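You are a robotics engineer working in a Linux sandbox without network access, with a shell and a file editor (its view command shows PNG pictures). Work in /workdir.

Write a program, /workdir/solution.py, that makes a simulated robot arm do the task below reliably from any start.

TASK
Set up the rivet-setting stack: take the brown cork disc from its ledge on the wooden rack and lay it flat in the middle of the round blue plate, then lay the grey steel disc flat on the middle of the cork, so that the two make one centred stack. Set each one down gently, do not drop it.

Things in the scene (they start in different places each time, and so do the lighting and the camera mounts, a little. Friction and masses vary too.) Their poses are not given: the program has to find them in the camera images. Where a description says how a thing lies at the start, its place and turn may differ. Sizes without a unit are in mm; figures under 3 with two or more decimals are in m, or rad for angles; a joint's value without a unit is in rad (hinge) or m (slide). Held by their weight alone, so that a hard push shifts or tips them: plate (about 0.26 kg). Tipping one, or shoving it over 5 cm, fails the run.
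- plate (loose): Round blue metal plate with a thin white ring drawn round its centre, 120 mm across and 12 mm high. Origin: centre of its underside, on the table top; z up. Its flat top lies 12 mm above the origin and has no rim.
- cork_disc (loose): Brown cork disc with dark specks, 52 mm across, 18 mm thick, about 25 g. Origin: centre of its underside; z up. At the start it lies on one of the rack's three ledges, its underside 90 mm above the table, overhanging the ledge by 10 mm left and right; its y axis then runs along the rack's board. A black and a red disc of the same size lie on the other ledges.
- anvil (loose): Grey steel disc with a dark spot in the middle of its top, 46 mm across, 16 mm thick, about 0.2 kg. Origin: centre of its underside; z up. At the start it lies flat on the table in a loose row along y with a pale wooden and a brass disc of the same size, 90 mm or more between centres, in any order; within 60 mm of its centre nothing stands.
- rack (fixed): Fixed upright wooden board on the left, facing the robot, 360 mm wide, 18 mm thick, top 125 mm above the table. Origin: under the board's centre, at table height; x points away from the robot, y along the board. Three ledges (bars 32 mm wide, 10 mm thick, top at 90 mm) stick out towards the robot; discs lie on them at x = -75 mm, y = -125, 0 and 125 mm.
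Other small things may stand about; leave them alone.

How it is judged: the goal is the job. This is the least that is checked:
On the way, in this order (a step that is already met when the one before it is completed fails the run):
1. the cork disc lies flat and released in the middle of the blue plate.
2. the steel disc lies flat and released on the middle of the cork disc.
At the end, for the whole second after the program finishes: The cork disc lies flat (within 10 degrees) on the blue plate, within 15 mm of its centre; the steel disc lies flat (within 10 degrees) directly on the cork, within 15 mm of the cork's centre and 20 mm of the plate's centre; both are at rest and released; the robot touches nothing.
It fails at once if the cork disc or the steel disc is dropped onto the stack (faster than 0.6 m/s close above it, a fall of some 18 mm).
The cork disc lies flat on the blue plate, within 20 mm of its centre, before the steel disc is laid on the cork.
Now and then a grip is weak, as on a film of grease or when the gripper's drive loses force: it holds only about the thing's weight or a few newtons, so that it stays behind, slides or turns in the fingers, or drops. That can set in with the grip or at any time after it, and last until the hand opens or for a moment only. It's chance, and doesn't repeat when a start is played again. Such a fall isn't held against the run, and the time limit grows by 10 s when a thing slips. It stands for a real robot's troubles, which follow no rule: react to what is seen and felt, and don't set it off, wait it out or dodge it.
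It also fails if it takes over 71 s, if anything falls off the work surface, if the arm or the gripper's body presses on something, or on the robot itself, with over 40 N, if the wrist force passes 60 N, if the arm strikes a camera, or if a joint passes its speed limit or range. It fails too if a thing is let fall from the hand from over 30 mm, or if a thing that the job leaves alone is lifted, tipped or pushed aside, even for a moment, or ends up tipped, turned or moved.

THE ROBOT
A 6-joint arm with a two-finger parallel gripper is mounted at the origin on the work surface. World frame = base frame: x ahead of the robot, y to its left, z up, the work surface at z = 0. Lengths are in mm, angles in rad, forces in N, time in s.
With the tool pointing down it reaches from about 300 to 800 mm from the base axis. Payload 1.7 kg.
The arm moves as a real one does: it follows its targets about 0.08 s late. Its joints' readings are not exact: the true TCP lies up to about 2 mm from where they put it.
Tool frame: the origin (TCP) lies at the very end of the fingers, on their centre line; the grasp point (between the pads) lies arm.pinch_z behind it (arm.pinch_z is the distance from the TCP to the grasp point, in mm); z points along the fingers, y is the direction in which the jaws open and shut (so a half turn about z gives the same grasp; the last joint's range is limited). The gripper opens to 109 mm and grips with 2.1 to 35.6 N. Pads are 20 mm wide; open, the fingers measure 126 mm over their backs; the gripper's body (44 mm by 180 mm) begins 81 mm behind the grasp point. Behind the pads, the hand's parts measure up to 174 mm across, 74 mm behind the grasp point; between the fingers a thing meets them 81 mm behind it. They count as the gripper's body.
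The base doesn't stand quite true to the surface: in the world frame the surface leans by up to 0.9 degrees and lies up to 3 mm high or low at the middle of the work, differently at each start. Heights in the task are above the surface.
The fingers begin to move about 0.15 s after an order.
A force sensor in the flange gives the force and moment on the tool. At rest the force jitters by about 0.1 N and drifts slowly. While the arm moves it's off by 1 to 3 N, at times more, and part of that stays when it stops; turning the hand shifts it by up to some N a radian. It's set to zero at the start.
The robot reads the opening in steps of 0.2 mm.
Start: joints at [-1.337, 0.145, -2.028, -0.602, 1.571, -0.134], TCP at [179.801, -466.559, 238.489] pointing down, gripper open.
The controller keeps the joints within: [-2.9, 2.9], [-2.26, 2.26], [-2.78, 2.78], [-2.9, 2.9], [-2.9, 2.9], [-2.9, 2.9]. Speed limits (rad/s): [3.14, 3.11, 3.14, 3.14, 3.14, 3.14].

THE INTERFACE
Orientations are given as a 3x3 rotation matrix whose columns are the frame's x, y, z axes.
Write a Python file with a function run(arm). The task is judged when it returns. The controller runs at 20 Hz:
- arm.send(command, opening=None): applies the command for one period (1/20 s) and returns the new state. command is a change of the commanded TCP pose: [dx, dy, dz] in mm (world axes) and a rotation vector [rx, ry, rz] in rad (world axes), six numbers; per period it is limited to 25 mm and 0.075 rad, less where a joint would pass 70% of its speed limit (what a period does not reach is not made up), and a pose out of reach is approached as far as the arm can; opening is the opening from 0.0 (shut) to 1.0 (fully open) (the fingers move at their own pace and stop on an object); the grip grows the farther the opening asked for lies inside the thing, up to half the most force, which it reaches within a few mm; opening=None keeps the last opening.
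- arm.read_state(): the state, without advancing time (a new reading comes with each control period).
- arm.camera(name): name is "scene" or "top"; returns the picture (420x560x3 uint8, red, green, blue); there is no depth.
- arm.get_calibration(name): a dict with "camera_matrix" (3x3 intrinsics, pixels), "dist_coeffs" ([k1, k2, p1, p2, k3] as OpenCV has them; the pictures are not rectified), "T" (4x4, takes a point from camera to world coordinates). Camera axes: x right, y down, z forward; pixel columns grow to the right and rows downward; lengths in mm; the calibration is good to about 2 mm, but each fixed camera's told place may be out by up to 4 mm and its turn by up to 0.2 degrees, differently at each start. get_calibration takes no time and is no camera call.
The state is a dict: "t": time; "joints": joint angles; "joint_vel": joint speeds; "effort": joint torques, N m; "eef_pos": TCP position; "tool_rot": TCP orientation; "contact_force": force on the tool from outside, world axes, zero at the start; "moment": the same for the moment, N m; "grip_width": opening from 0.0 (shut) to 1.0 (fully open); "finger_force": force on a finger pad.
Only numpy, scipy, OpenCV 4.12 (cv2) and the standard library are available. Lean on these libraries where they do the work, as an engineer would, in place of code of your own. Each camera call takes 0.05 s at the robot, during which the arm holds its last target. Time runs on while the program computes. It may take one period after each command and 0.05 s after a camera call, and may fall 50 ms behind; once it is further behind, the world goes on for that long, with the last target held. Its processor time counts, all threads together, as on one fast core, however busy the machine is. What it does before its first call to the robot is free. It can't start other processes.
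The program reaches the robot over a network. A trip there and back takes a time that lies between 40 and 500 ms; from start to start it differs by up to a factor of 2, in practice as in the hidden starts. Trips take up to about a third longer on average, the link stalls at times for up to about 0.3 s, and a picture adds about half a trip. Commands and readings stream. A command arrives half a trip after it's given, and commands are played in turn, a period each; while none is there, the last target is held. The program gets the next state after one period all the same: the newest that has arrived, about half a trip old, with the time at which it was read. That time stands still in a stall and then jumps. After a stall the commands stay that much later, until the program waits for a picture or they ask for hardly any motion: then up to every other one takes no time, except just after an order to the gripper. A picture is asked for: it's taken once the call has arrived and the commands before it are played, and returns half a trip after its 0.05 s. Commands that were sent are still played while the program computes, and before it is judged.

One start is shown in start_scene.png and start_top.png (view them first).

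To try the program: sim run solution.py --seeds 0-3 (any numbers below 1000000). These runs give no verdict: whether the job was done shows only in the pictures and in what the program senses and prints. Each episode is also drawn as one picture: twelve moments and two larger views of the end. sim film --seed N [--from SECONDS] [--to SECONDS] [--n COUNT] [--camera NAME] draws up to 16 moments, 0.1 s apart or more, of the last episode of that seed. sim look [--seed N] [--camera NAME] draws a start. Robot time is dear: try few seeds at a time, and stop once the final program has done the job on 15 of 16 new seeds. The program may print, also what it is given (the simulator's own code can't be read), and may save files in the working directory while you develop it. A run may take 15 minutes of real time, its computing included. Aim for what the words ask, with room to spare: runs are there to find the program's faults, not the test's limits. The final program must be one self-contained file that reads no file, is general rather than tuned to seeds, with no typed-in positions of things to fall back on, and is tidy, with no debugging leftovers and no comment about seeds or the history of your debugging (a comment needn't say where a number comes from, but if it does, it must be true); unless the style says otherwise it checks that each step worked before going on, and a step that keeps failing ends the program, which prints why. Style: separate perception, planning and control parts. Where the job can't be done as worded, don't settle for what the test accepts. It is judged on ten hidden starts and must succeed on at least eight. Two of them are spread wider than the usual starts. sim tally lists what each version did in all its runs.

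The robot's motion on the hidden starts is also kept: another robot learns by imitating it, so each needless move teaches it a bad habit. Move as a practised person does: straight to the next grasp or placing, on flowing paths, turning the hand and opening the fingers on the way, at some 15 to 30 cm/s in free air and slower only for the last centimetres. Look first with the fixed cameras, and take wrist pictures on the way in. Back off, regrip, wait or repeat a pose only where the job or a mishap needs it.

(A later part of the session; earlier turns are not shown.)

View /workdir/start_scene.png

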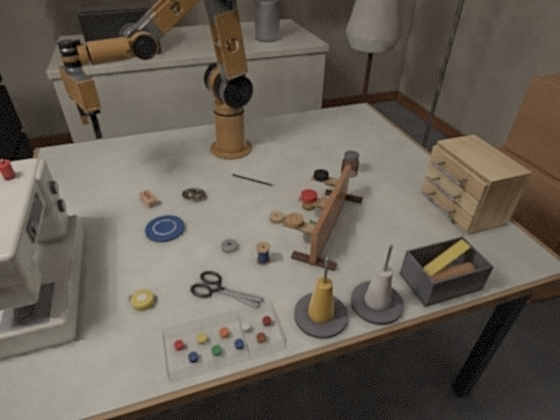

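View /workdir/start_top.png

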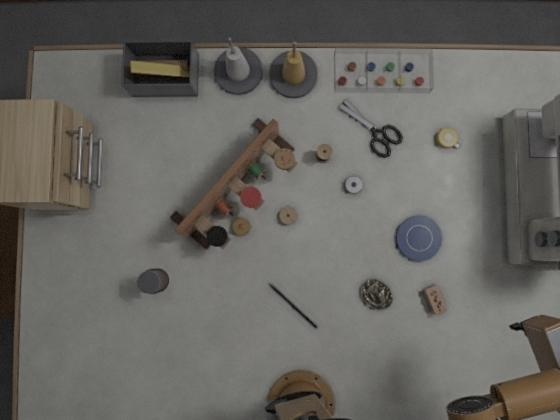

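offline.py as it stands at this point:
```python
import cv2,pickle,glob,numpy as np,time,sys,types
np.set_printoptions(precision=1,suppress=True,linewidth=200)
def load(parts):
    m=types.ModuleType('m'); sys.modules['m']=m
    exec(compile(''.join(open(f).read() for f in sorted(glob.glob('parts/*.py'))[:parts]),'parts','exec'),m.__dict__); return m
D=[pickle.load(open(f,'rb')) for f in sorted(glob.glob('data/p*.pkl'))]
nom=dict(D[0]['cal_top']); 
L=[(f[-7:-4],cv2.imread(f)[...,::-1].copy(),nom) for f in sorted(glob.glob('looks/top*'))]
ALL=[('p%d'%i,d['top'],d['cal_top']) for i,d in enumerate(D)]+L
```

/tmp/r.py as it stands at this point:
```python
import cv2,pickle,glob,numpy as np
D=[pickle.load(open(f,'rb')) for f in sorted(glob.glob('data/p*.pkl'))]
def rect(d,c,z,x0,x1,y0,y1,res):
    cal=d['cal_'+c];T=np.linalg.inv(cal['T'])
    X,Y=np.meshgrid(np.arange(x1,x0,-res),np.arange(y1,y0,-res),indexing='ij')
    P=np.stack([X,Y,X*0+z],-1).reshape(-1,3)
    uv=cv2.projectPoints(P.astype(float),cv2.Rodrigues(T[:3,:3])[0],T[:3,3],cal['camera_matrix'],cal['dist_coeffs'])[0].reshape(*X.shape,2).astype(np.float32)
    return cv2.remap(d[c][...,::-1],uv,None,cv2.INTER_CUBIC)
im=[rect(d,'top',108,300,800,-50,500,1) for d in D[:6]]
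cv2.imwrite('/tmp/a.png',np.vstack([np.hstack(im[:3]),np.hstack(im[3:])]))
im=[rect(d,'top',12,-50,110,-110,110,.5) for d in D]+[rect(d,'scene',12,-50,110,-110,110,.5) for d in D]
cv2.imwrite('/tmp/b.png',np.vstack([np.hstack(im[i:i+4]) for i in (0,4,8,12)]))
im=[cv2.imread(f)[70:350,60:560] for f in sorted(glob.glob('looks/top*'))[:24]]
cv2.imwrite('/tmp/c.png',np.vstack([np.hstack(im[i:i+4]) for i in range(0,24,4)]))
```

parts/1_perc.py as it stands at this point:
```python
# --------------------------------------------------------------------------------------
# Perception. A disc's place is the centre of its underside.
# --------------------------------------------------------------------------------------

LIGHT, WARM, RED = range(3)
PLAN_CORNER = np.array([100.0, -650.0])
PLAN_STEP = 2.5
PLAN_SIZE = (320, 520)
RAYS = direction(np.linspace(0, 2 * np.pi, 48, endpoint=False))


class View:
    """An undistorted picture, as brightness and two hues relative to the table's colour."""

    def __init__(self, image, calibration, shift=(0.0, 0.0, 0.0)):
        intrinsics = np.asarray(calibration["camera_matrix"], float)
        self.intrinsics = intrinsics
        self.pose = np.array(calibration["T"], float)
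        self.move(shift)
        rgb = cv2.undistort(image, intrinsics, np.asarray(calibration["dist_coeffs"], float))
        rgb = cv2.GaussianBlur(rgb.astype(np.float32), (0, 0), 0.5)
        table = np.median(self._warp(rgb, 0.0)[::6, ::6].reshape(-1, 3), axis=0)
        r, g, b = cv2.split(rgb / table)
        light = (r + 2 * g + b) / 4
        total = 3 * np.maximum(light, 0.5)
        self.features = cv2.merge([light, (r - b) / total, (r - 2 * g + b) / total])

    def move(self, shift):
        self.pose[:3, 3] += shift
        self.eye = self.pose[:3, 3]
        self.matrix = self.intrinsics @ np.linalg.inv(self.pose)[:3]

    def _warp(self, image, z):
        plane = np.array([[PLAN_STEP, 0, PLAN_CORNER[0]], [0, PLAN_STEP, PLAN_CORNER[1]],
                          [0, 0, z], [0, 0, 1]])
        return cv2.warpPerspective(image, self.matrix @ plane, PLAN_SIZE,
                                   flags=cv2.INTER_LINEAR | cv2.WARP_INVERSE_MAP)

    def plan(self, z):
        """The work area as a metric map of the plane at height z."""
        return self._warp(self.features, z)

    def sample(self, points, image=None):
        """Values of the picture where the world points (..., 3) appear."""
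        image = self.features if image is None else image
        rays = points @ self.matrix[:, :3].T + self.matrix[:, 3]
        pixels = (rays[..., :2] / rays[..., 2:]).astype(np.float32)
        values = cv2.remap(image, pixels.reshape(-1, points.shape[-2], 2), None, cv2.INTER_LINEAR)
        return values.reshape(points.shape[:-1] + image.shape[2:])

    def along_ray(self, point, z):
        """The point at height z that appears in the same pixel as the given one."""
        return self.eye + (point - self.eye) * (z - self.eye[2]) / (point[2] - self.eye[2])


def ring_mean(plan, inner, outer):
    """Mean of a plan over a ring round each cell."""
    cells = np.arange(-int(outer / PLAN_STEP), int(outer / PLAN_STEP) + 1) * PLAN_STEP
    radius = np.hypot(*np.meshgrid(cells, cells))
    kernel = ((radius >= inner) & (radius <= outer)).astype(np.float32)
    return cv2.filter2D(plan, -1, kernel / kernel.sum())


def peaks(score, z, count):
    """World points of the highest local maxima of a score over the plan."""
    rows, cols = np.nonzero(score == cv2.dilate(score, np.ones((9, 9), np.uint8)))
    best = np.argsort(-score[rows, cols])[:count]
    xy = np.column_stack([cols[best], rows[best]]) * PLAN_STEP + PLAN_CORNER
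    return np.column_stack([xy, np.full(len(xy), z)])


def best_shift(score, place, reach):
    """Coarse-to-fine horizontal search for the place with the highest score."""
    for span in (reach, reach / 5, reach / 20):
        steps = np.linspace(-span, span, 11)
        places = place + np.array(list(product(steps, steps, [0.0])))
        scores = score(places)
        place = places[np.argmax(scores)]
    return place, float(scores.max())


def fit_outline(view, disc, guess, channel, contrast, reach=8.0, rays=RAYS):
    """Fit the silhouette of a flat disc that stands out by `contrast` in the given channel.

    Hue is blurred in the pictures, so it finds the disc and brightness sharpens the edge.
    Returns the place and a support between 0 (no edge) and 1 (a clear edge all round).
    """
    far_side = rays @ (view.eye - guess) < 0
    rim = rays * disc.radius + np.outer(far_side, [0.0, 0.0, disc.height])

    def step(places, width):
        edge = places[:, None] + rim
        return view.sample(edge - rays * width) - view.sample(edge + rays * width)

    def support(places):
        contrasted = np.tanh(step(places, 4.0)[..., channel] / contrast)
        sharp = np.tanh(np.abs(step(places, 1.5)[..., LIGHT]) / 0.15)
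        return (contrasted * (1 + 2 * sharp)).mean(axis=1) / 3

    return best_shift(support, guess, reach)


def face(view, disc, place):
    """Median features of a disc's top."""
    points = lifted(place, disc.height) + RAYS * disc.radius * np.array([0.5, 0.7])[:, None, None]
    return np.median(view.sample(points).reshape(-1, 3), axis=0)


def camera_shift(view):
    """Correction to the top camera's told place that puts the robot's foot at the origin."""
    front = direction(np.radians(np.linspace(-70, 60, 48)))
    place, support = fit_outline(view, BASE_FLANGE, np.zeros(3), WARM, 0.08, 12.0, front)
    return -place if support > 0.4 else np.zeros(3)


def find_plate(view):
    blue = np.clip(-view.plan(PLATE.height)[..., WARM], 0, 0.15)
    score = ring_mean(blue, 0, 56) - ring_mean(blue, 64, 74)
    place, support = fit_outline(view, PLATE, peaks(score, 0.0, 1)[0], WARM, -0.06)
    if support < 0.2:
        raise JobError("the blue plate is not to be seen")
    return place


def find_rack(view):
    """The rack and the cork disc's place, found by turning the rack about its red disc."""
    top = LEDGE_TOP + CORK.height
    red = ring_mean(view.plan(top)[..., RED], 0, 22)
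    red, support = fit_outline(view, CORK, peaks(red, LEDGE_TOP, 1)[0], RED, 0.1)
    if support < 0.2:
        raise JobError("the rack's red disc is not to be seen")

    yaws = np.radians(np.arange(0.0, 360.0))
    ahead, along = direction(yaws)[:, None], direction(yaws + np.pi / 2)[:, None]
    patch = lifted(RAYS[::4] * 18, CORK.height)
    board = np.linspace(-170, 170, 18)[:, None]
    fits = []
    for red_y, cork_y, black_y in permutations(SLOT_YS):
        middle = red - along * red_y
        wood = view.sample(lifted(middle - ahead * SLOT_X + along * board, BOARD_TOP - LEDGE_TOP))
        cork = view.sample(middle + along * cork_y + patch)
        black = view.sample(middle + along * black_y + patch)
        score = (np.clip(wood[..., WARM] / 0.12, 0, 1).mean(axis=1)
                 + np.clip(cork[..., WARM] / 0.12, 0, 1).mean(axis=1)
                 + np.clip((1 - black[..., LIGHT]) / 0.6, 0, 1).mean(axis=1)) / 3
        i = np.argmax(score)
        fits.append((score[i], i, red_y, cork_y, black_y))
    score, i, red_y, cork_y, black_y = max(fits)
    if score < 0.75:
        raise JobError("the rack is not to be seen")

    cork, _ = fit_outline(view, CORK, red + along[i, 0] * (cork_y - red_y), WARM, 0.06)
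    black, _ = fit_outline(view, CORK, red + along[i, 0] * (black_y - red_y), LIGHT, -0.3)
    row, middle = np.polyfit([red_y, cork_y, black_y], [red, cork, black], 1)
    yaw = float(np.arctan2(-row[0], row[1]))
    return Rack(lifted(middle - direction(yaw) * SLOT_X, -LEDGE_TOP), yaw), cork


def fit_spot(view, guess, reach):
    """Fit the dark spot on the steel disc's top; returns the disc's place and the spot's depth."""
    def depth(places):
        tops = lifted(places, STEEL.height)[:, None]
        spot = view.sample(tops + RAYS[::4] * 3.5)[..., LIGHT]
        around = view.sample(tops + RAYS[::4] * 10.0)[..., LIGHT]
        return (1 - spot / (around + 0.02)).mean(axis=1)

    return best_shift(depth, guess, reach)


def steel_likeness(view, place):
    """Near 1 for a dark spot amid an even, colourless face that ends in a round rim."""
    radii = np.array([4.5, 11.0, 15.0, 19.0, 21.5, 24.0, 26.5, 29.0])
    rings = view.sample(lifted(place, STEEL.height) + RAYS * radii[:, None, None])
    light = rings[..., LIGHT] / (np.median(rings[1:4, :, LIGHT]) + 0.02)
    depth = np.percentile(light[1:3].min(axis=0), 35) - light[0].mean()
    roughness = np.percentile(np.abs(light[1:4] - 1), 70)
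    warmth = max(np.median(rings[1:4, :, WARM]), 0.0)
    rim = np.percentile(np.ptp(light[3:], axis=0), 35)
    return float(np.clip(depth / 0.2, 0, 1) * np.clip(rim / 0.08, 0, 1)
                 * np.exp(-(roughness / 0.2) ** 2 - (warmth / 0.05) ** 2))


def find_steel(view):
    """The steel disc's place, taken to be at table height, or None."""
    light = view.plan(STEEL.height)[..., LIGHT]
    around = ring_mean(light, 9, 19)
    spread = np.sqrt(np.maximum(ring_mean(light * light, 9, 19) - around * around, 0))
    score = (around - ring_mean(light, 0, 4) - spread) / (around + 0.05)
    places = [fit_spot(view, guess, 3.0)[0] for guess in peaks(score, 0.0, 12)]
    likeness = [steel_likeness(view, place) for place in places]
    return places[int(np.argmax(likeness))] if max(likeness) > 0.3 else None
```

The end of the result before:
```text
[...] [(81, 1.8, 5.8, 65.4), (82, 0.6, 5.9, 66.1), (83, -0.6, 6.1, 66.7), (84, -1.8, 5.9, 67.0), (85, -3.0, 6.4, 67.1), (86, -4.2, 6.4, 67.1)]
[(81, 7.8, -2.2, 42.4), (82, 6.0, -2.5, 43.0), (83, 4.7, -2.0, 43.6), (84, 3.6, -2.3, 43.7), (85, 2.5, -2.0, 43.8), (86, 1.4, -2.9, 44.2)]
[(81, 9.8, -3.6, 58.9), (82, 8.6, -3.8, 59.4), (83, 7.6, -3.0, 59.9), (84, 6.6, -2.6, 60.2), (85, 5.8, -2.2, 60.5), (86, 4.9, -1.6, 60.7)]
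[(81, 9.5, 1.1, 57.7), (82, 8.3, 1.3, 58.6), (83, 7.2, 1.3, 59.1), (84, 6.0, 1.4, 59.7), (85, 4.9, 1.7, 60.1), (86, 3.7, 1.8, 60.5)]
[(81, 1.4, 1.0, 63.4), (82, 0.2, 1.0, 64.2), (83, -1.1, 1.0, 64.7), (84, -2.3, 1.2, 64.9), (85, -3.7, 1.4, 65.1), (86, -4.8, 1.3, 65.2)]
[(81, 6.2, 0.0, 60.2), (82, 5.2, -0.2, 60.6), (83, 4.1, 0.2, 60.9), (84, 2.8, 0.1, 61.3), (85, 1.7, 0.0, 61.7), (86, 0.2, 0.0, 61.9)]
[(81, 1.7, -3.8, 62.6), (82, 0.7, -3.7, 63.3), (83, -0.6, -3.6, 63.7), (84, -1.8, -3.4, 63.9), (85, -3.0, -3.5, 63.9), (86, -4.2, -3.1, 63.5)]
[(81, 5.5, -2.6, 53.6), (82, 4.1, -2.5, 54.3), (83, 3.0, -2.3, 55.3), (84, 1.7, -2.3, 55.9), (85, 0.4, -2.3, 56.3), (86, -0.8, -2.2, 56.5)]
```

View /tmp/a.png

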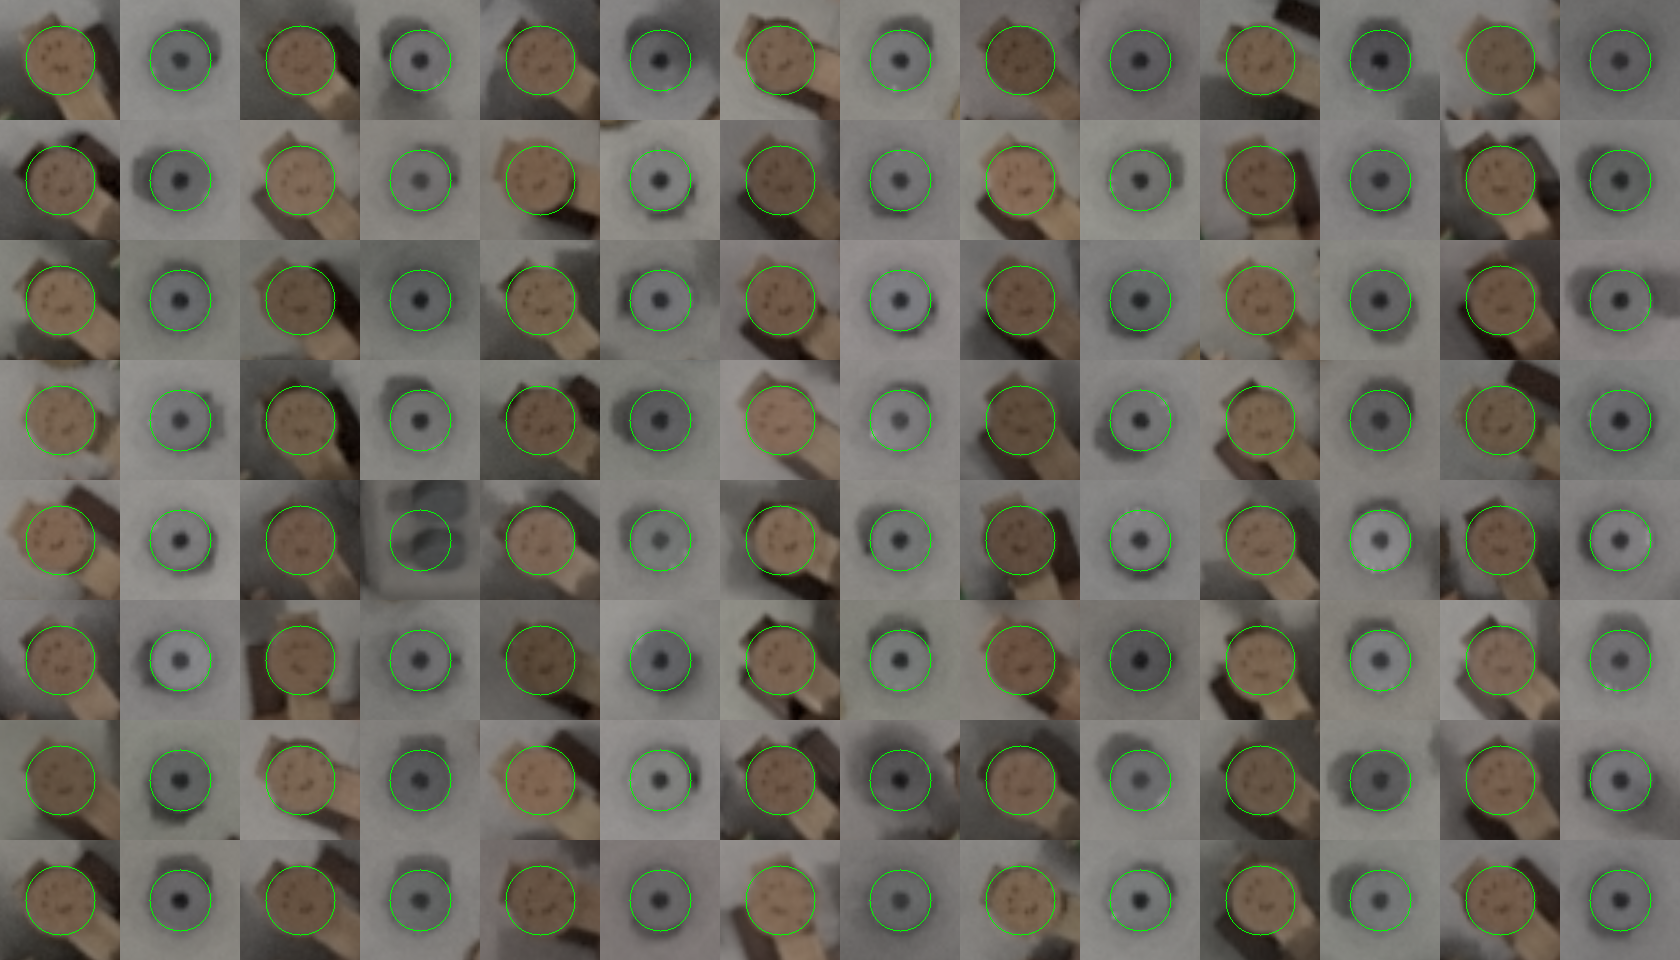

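```bash
cd /workdir; cat > t2.py <<'E'
from offline import *
m=load(2)
rows=[]
for n,im,cal in ALL:
    if n not in('121','102','113','117','p2','137','122','109'):continue
    v=m.View(im,cal)
    light=v.plan(16)[...,0];ar=m.ring_mean(light,9,19);sp=np.sqrt(np.maximum(m.ring_mean(light*light,9,19)-ar*ar,0));sc=(ar-m.ring_mean(light,0,4)-sp)/(ar+.05)
    g=np.stack([*np.meshgrid(np.arange(-45,45,.75),np.arange(-45,45,.75)),np.zeros((120,120))],-1)
    u=cv2.undistort(im,cal['camera_matrix'],cal['dist_coeffs'])[...,::-1].copy()
    t=[]
    for p in m.peaks(sc,0.,14):
        p=m.fit_spot(v,p,3.)[0]; a=cv2.convertScaleAbs(v.sample(g+p+[0,0,16],u),alpha=1.6); cv2.putText(a,'%.2f %s'%(m.steel_likeness(v,p),n),(2,12),0,.45,(0,255,0)); t.append(a)
    rows.append(np.hstack(t))
cv2.imwrite('/tmp/a.png',np.vstack(rows))
E
python3 t2.py
```

View /tmp/a.png

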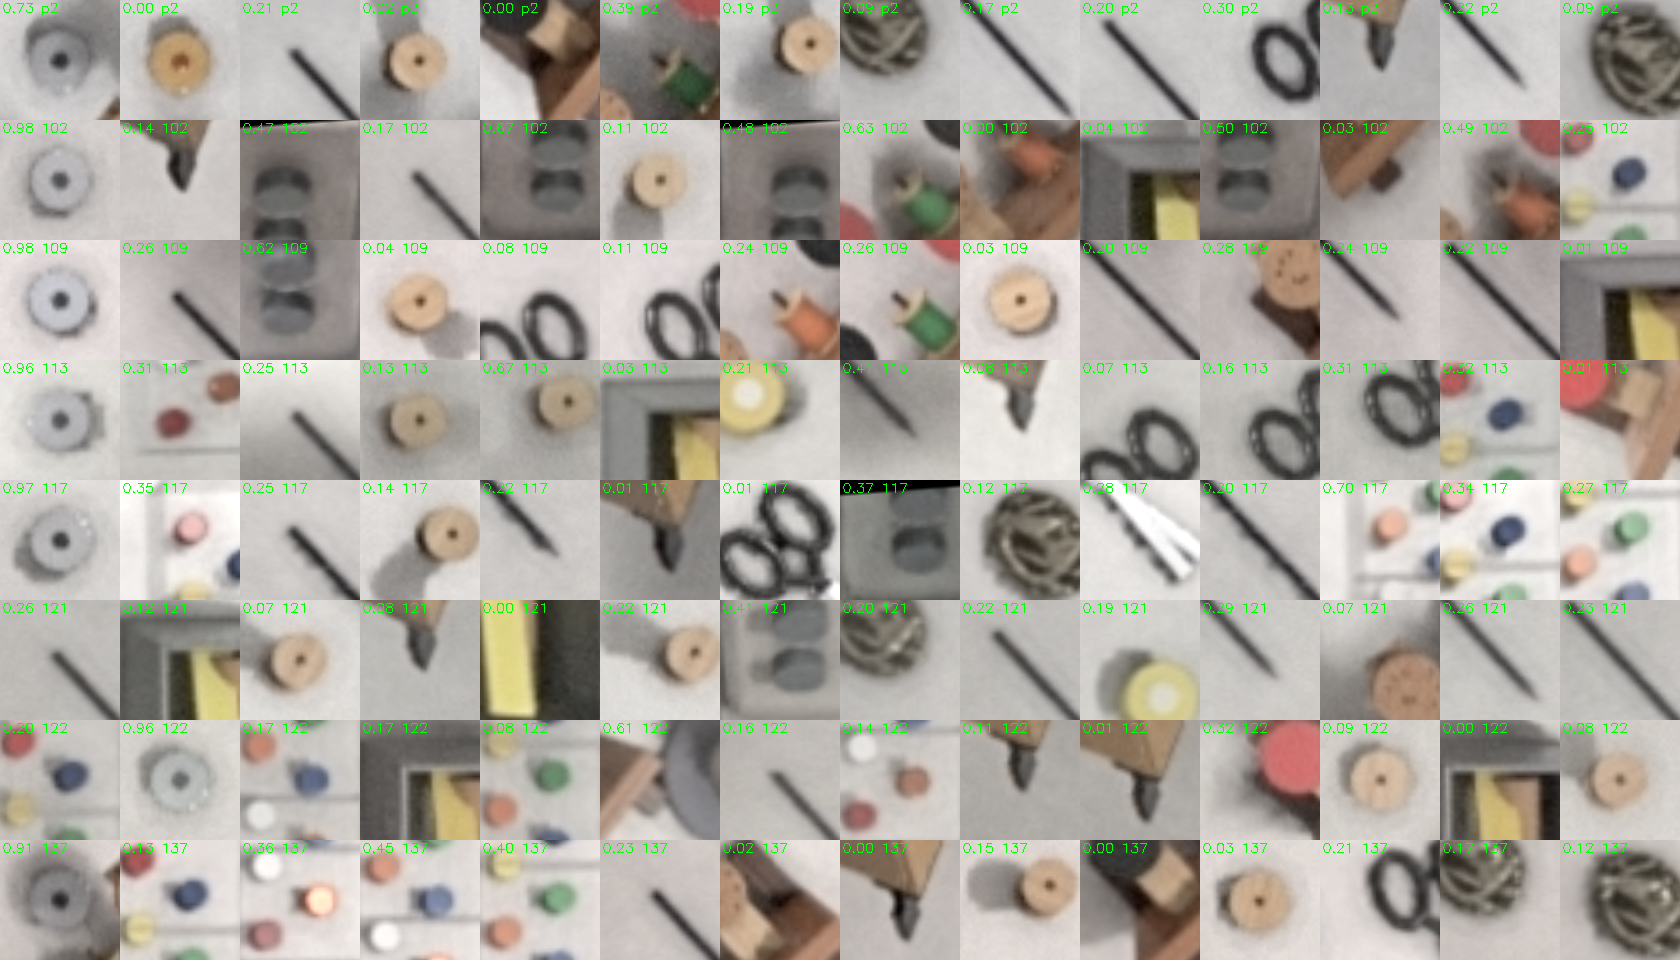

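```bash
cd /workdir; python3 - <<'E'
s=open('parts/1_perc.py').read()
a=s.index('def fit_spot')
s=s[:a]+'''def steel_likeness(view, places):
    """Share of the rays from each place that leave a dark spot over an even, grey face."""
    radii = np.array([3.5, 9.5, 12.5, 15.5, 18.5, 21.0, 24.0, 27.0])
    rays = RAYS[::2, None] * radii[:, None]
    rings = view.sample(lifted(places, STEEL.height)[:, None, None] + rays)
    level = np.median(rings[..., 1:5, LIGHT], axis=(1, 2))[:, None, None]
    light = rings[..., LIGHT] / (level + 0.02)
    spot = np.clip((light[..., 1] - np.percentile(light[..., 0], 85, axis=1)[:, None]) / 0.25, 0, 1)
    even = np.exp(-(np.ptp(light[..., 1:5], axis=2) / 0.25) ** 2)
    grey = np.exp(-(np.maximum(rings[..., 3, WARM], 0) / 0.05) ** 2)
    rim = np.clip(np.ptp(light[..., 5:], axis=2) / 0.1, 0.3, 1)
    return (spot * even * grey * rim).mean(axis=1)


def fit_steel(view, guess, reach=3.0):
    """Centre on the dark spot of the steel disc's top; returns the place and its likeness."""
    def depth(places):
        tops = lifted(places, STEEL.height)[:, None]
        spot = view.sample(tops + RAYS[::4] * 4.0)[..., LIGHT]
        around = view.sample(tops + RAYS[::4] * 9.5)[..., LIGHT]
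        return np.tanh(2 - 2 * spot / (around + 0.02)).mean(axis=1)

    place, _ = best_shift(depth, guess, reach)
    return place, float(steel_likeness(view, place[None])[0])


def find_steel(view):
    """The steel disc's place, taken to be at table height, or None."""
    light = view.plan(STEEL.height)[..., LIGHT]
    closed = cv2.morphologyEx(light, cv2.MORPH_CLOSE, np.ones((7, 7), np.uint8))
    spots = ring_mean((closed - light) / (closed + 0.1), 0, 5)
    guesses = peaks(spots, 0.0, 400)
    guesses = guesses[np.argsort(-steel_likeness(view, guesses))[:10]]
    place, likeness = max((fit_steel(view, guess) for guess in guesses), key=lambda fit: fit[1])
    return place if likeness > 0.3 else None


'''
open('parts/1_perc.py','w').write(s)
E
cat > t2.py <<'E'
from offline import *
m=load(2)
for n,im,cal in ALL:
    v=m.View(im,cal)
    light = v.plan(16)[..., 0]
    closed = cv2.morphologyEx(light, cv2.MORPH_CLOSE, np.ones((7, 7), np.uint8))
    g=m.peaks(m.ring_mean((closed - light) / (closed + 0.1), 0, 5),0.,400)
    l=m.steel_likeness(v,g);o=np.argsort(-l)[:10]
    f=sorted([(round(q[1],2),round(l[i],2),i,q[0][:2]) for i in o for q in [m.fit_steel(v,g[i])]],key=lambda a:-a[0])
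    t=time.process_time();m.find_steel(v);t=time.process_time()-t
    print(n,'%.3f'%t,*f[0],'|',*f[1])
E
python3 t2.py
```

```text
p0 0.017 0.96 0.86 19 [523.4  86.4] | 0.29 0.31 73 [ 668.5 -125. ]
p1 0.015 0.89 0.87 9 [450.4  45.1] | 0.32 0.38 3 [ 657.6 -190.1]
p2 0.015 0.82 0.79 10 [467.5 135.5] | 0.33 0.32 2 [ 668.7 -158.2]
p3 0.016 0.81 0.77 14 [425.9  34.1] | 0.31 0.3 10 [ 746.8 -227. ]
p4 0.016 0.93 0.92 7 [501.8 -60.6] | 0.35 0.25 89 [ 860.9 -163.8]
p5 0.016 0.91 0.86 14 [519.4  57.2] | 0.31 0.3 39 [874.6 133.1]
p6 0.017 0.7 0.74 2 [538.7 -78.1] | 0.3 0.31 13 [ 699.4 -185. ]
p7 0.016 0.92 0.89 12 [495.6 -20.9] | 0.42 0.38 21 [ 410.5 -636.7]
100 0.017 0.8 0.69 9 [ 476.2 -166.7] | 0.34 0.23 13 [ 269.4 -179.7]
101 0.016 0.74 0.73 8 [523.3 -35. ] | 0.31 0.31 57 [ 872.6 -182.5]
102 0.016 0.73 0.75 9 [511.8  58.2] | 0.39 0.34 60 [ 838.3 -129.7]
103 0.017 0.91 0.88 7 [574.3  45.7] | 0.29 0.3 27 [762.5 -84.8]
104 0.016 0.92 0.86 17 [522.  136.3] | 0.35 0.33 75 [ 866.9 -148.6]
105 0.015 0.94 0.91 21 [ 558.9 -186. ] | 0.31 0.31 1 [ 640.9 -214.8]
106 0.016 0.8 0.87 5 [ 490.7 -153.3] | 0.33 0.34 80 [ 850.4 -178.7]
107 0.016 0.77 0.74 2 [490.  68.] | 0.33 0.32 48 [749.7  -2.9]
108 0.016 0.79 0.8 12 [420.7 116.8] | 0.36 0.31 66 [ 816.5 -188.8]
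109 0.015 0.83 0.8 10 [588.7  35.8] | 0.35 0.33 82 [ 870.5 -152.9]
110 0.015 0.89 0.85 17 [453.5  20. ] | 0.4 0.39 70 [ 837.4 -172.9]
111 0.016 0.88 0.77 13 [493.3 198.8] | 0.35 0.25 50 [809.7 292.8]
112 0.015 0.87 0.87 7 [532.6 -55. ] | 0.35 0.38 44 [ 406.8 -637.1]
113 0.016 0.86 0.87 4 [ 410.1 -104.7] | 0.39 0.32 67 [ 858.6 -183.7]
114 0.016 0.76 0.78 13 [486.6  26.7] | 0.31 0.34 25 [678.9 148.3]
115 0.016 0.94 0.92 10 [453.3 -69.6] | 0.3 0.24 41 [ 874.6 -113.3]
116 0.015 0.79 0.78 14 [480.4 126.9] | 0.37 0.29 22 [ 683.6 -152.7]
117 0.016 0.76 0.77 8 [411.8 -18.1] | 0.37 0.32 56 [ 830.8 -163.2]
118 0.015 0.94 0.94 22 [537.9  39.9] | 0.27 0.21 99 [870.8  98.4]
119 0.016 0.75 0.73 6 [492.9   6.9] | 0.34 0.36 2 [ 647.4 -212. ]
120 0.016 0.88 0.81 7 [484.3 -20.8] | 0.32 0.29 6 [ 717.8 -174.7]
121 0.015 0.63 0.58 35 [544.4 189.3] | 0.43 0.34 27 [ 391.3 -628.6]
122 0.015 0.74 0.72 20 [520.2  32. ] | 0.35 0.36 27 [826.4 173.5]
123 0.015 0.86 0.85 13 [459.  50.] | 0.38 0.33 87 [822.2 286. ]
124 0.016 0.75 0.75 16 [ 508.5 -105.9] | 0.37 0.34 58 [ 856.5 -173.2]
125 0.015 0.94 0.94 0 [446.9 107.3] | 0.37 0.38 38 [ 723.1 -209. ]
126 0.015 0.78 0.76 12 [520.6  35.9] | 0.35 0.33 2 [ 645.3 -185.2]
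127 0.015 0.78 0.78 11 [ 559.5 -102.6] | 0.4 0.3 63 [ 829.8 -103.6]
128 0.015 0.82 0.78 14 [500.3  -0.5] | 0.39 0.37 44 [803.2 -64.3]
129 0.015 0.88 0.81 13 [ 397.1 -166.4] | 0.28 0.27 64 [ 836.9 -124.6]
130 0.015 0.78 0.77 9 [472.8 -22.2] | 0.31 0.26 33 [453.3 -40. ]
131 0.016 0.93 0.89 6 [534.9  56.8] | 0.38 0.26 49 [ 793.7 -129.1]
132 0.016 0.74 0.75 13 [446.9  75.1] | 0.35 0.36 6 [ 633.5 -216. ]
133 0.016 0.93 0.93 19 [515.1  14.5] | 0.3 0.32 5 [ 708.6 -219.5]
134 0.015 0.96 0.94 11 [545.2  59.3] | 0.42 0.38 20 [ 852. -139.]
135 0.015 0.9 0.87 14 [543.1 -36.8] | 0.36 0.3 21 [678.  560.8]
136 0.015 0.67 0.64 7 [492.9 151.2] | 0.4 0.34 40 [ 782.7 -126.8]
137 0.015 0.77 0.76 10 [532.3 229.8] | 0.34 0.33 39 [ 752.  -159.5]
138 0.015 0.9 0.89 17 [444.5 219.4] | 0.35 0.33 24 [ 274.6 -179.6]
139 0.015 0.93 0.92 23 [551.4 -80. ] | 0.34 0.34 19 [ 720.2 -114.1]
140 0.015 0.84 0.75 18 [511.7  46.6] | 0.34 0.28 45 [ 400.5 -619.4]
141 0.015 0.94 0.94 3 [528.1  -0.6] | 0.34 0.34 12 [ 667.  -197.4]
142 0.016 0.92 0.84 10 [592.3 -38.8] | 0.3 0.26 6 [ 660.5 -196.1]
143 0.014 0.73 0.74 3 [426.3 238. ] | 0.35 0.33 36 [ 866.3 -173.8]
144 0.015 0.71 0.64 14 [418.6 -68.2] | 0.29 0.26 44 [771. -35.]
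145 0.015 0.8 0.78 2 [495.1   5.3] | 0.29 0.28 51 [745.6 -72.1]
146 0.016 0.7 0.71 14 [479.2 118.3] | 0.43 0.38 30 [ 392.9 -621.4]
147 0.015 0.86 0.87 10 [499.4 207.5] | 0.43 0.38 41 [ 834.1 -160.8]
```

```bash
cd /workdir; cat > t3.py <<'E'
from offline import *
m=load(2)
import itertools
def box(c0,c1): 
    P=np.array(list(itertools.product(*zip(c0,c1))),float)
    return [(P[i],P[j]) for i in range(8) for j in range(i) if (P[i]!=P[j]).sum()==1]
B=[((-9,-180,0),(9,180,125))]+[((-110,y-16,80),(-9,y+16,90)) for y in(-125,0,125)]+[((-68,y-16,34),(-9,y+16,66)) for y in(-62.5,62.5)]+[((-75,y-12,0),(55,y+12,14)) for y in(-160,160)]
T=[]
for d in (D[0],D[3],D[4]):
    v=m.View(d['top'],d['cal_top']); rack,c=m.find_rack(v)
    for cam in('top','scene'):
        w=m.View(d[cam],d['cal_'+cam]);u=cv2.undistort(d[cam],w.intrinsics,d['cal_'+cam]['dist_coeffs'])[...,::-1]
        pr=lambda P:(lambda q:q[:2]/q[2])(w.matrix@np.r_[rack.to_world(P),1])
        o=pr(np.array([-30,0,60.])).astype(int)-[90,90]; k=3.4
        a=cv2.convertScaleAbs(cv2.resize(u[o[1]:o[1]+180,o[0]:o[0]+180],None,fx=k,fy=k,interpolation=cv2.INTER_CUBIC),alpha=1.5)
        for b in B:
            for p,q in box(*b): cv2.line(a,tuple(((pr(p)-o+.5)*k).astype(int)),tuple(((pr(q)-o+.5)*k).astype(int)),(255,255,0),1)
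        T.append(a)
cv2.imwrite('/tmp/a.png',np.vstack([np.hstack(T[0::2]),np.hstack(T[1::2])]))
E
python3 t3.py
```

View /tmp/a.png

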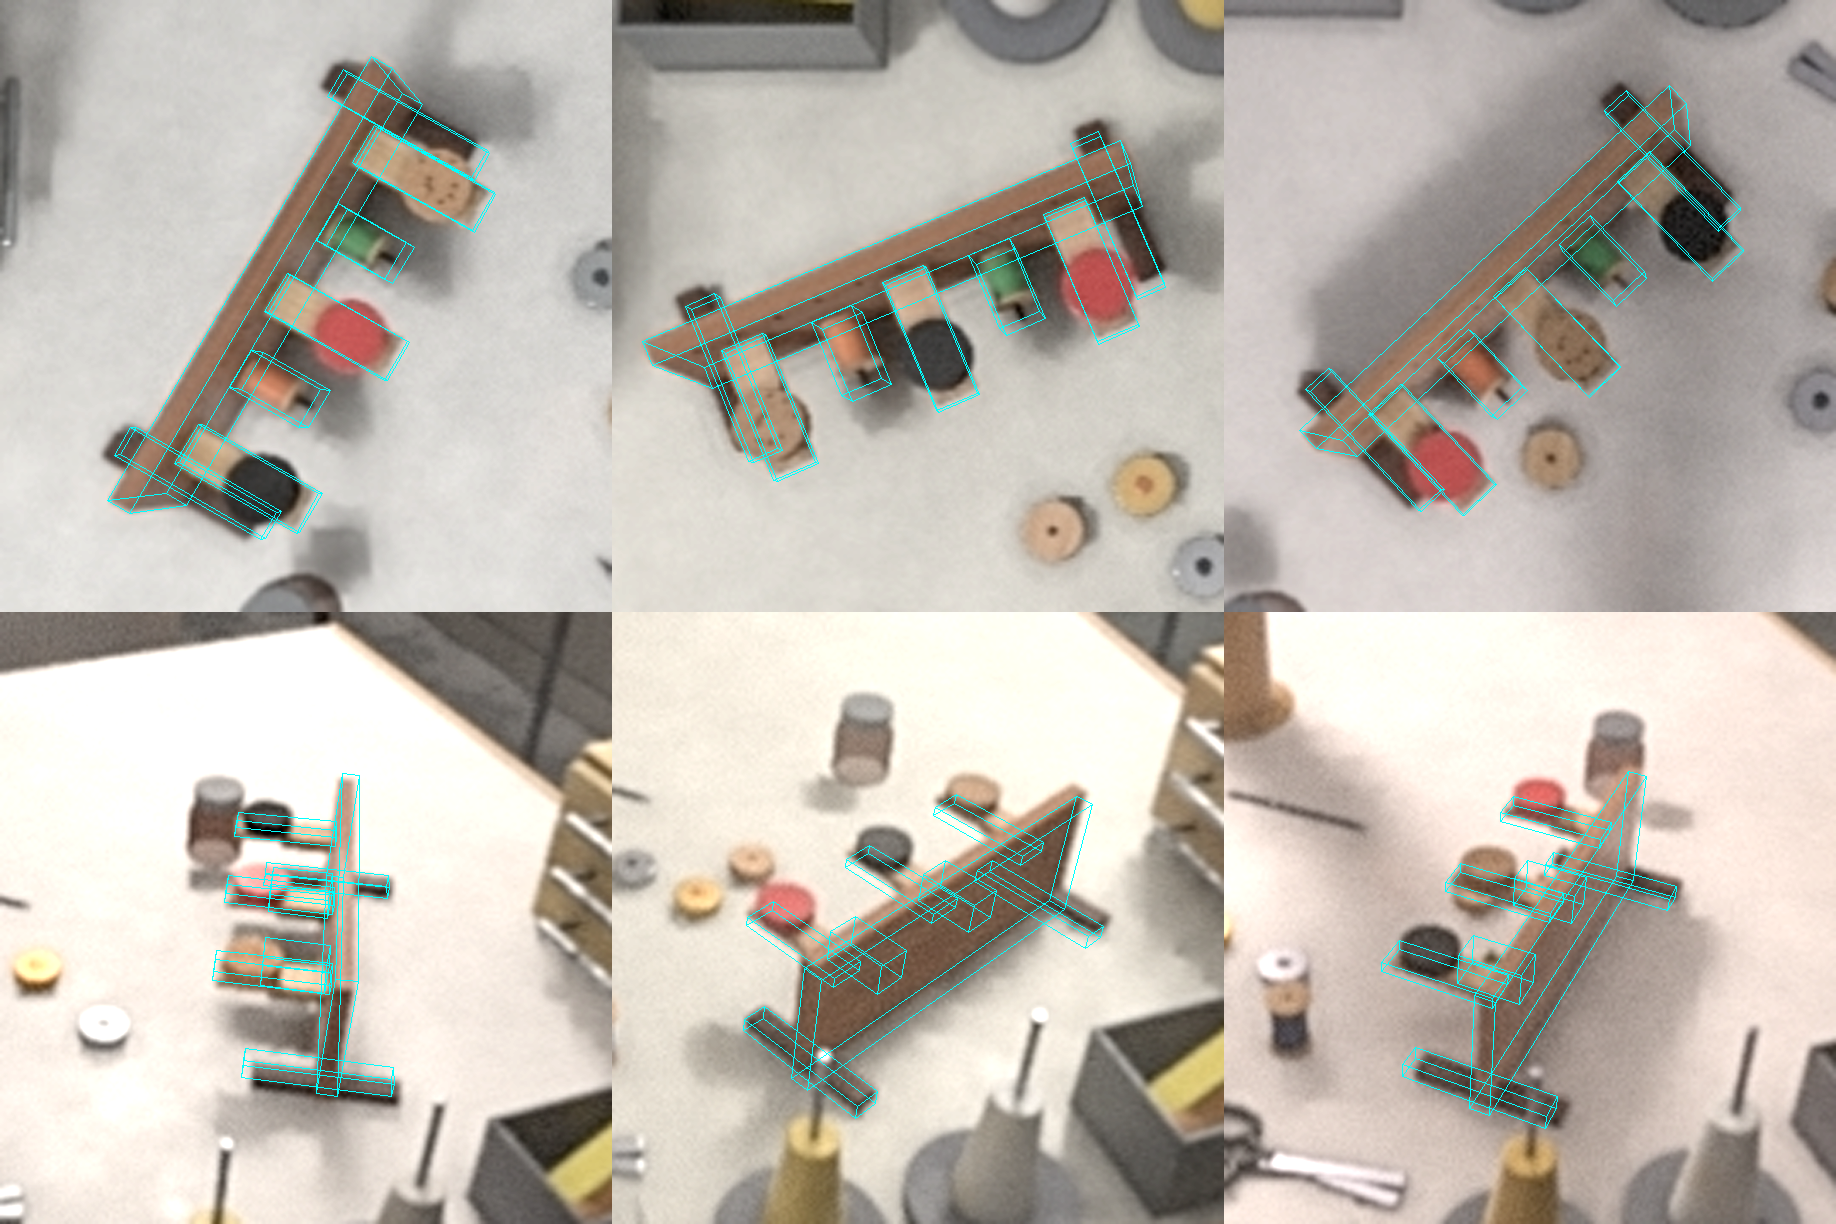

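```bash
cd /workdir; cat >> parts/1_perc.py <<'E'
class Clutter:
    """Where things of unknown shape may stand: wherever no camera sees bare table behind."""

    def __init__(self, views):
        self.masks = [(view, self._not_table(view)) for view in views]

    @staticmethod
    def _not_table(view):
        light, warm, red = cv2.split(cv2.GaussianBlur(view.features, (0, 0), 0.8))
        edges = cv2.morphologyEx(light, cv2.MORPH_GRADIENT, np.ones((3, 3), np.uint8))
        mask = (edges > 0.1 * light + 0.02) | (np.hypot(warm, red) > 0.06) | (light < 0.4)
        round_brush = cv2.getStructuringElement(cv2.MORPH_ELLIPSE, (13, 13))
        mask = cv2.morphologyEx(mask.astype(np.float32), cv2.MORPH_CLOSE, round_brush)
        return cv2.GaussianBlur(mask, (0, 0), 1.5)

    def at(self, points):
        return np.prod([view.sample(points, mask) for view, mask in self.masks], axis=0)


E
cat > t4.py <<'E'
from offline import *
m=load(2)
T=[]
for d in (D[2],D[4],D[7]):
    V=[m.View(d[c],d['cal_'+c]) for c in('top','scene')];C=m.Clutter(V)
    X,Y=np.meshgrid(np.arange(940,100,-2.),np.arange(500,-650,-2.),indexing='ij')
    h=np.zeros_like(X)
    for z in range(20,220,10): h=np.where(C.at(np.stack([X,Y,X*0+z],-1))>.4,z,h)
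    a=cv2.applyColorMap(h.astype(np.uint8),cv2.COLORMAP_TURBO)
    for y in(-400,-450,-500,-550): cv2.line(a,((500-y)//2,0),((500-y)//2,420),(255,255,255))
    T.append(np.hstack([np.clip(d[c][...,::-1]*1.+k[1][...,None]*[0,0,90],0,255).astype(np.uint8) for c,k in zip(('top','scene'),C.masks)]+[a]))
cv2.imwrite('/tmp/a.png',np.vstack(T))
E
python3 t4.py
```

View /tmp/a.png

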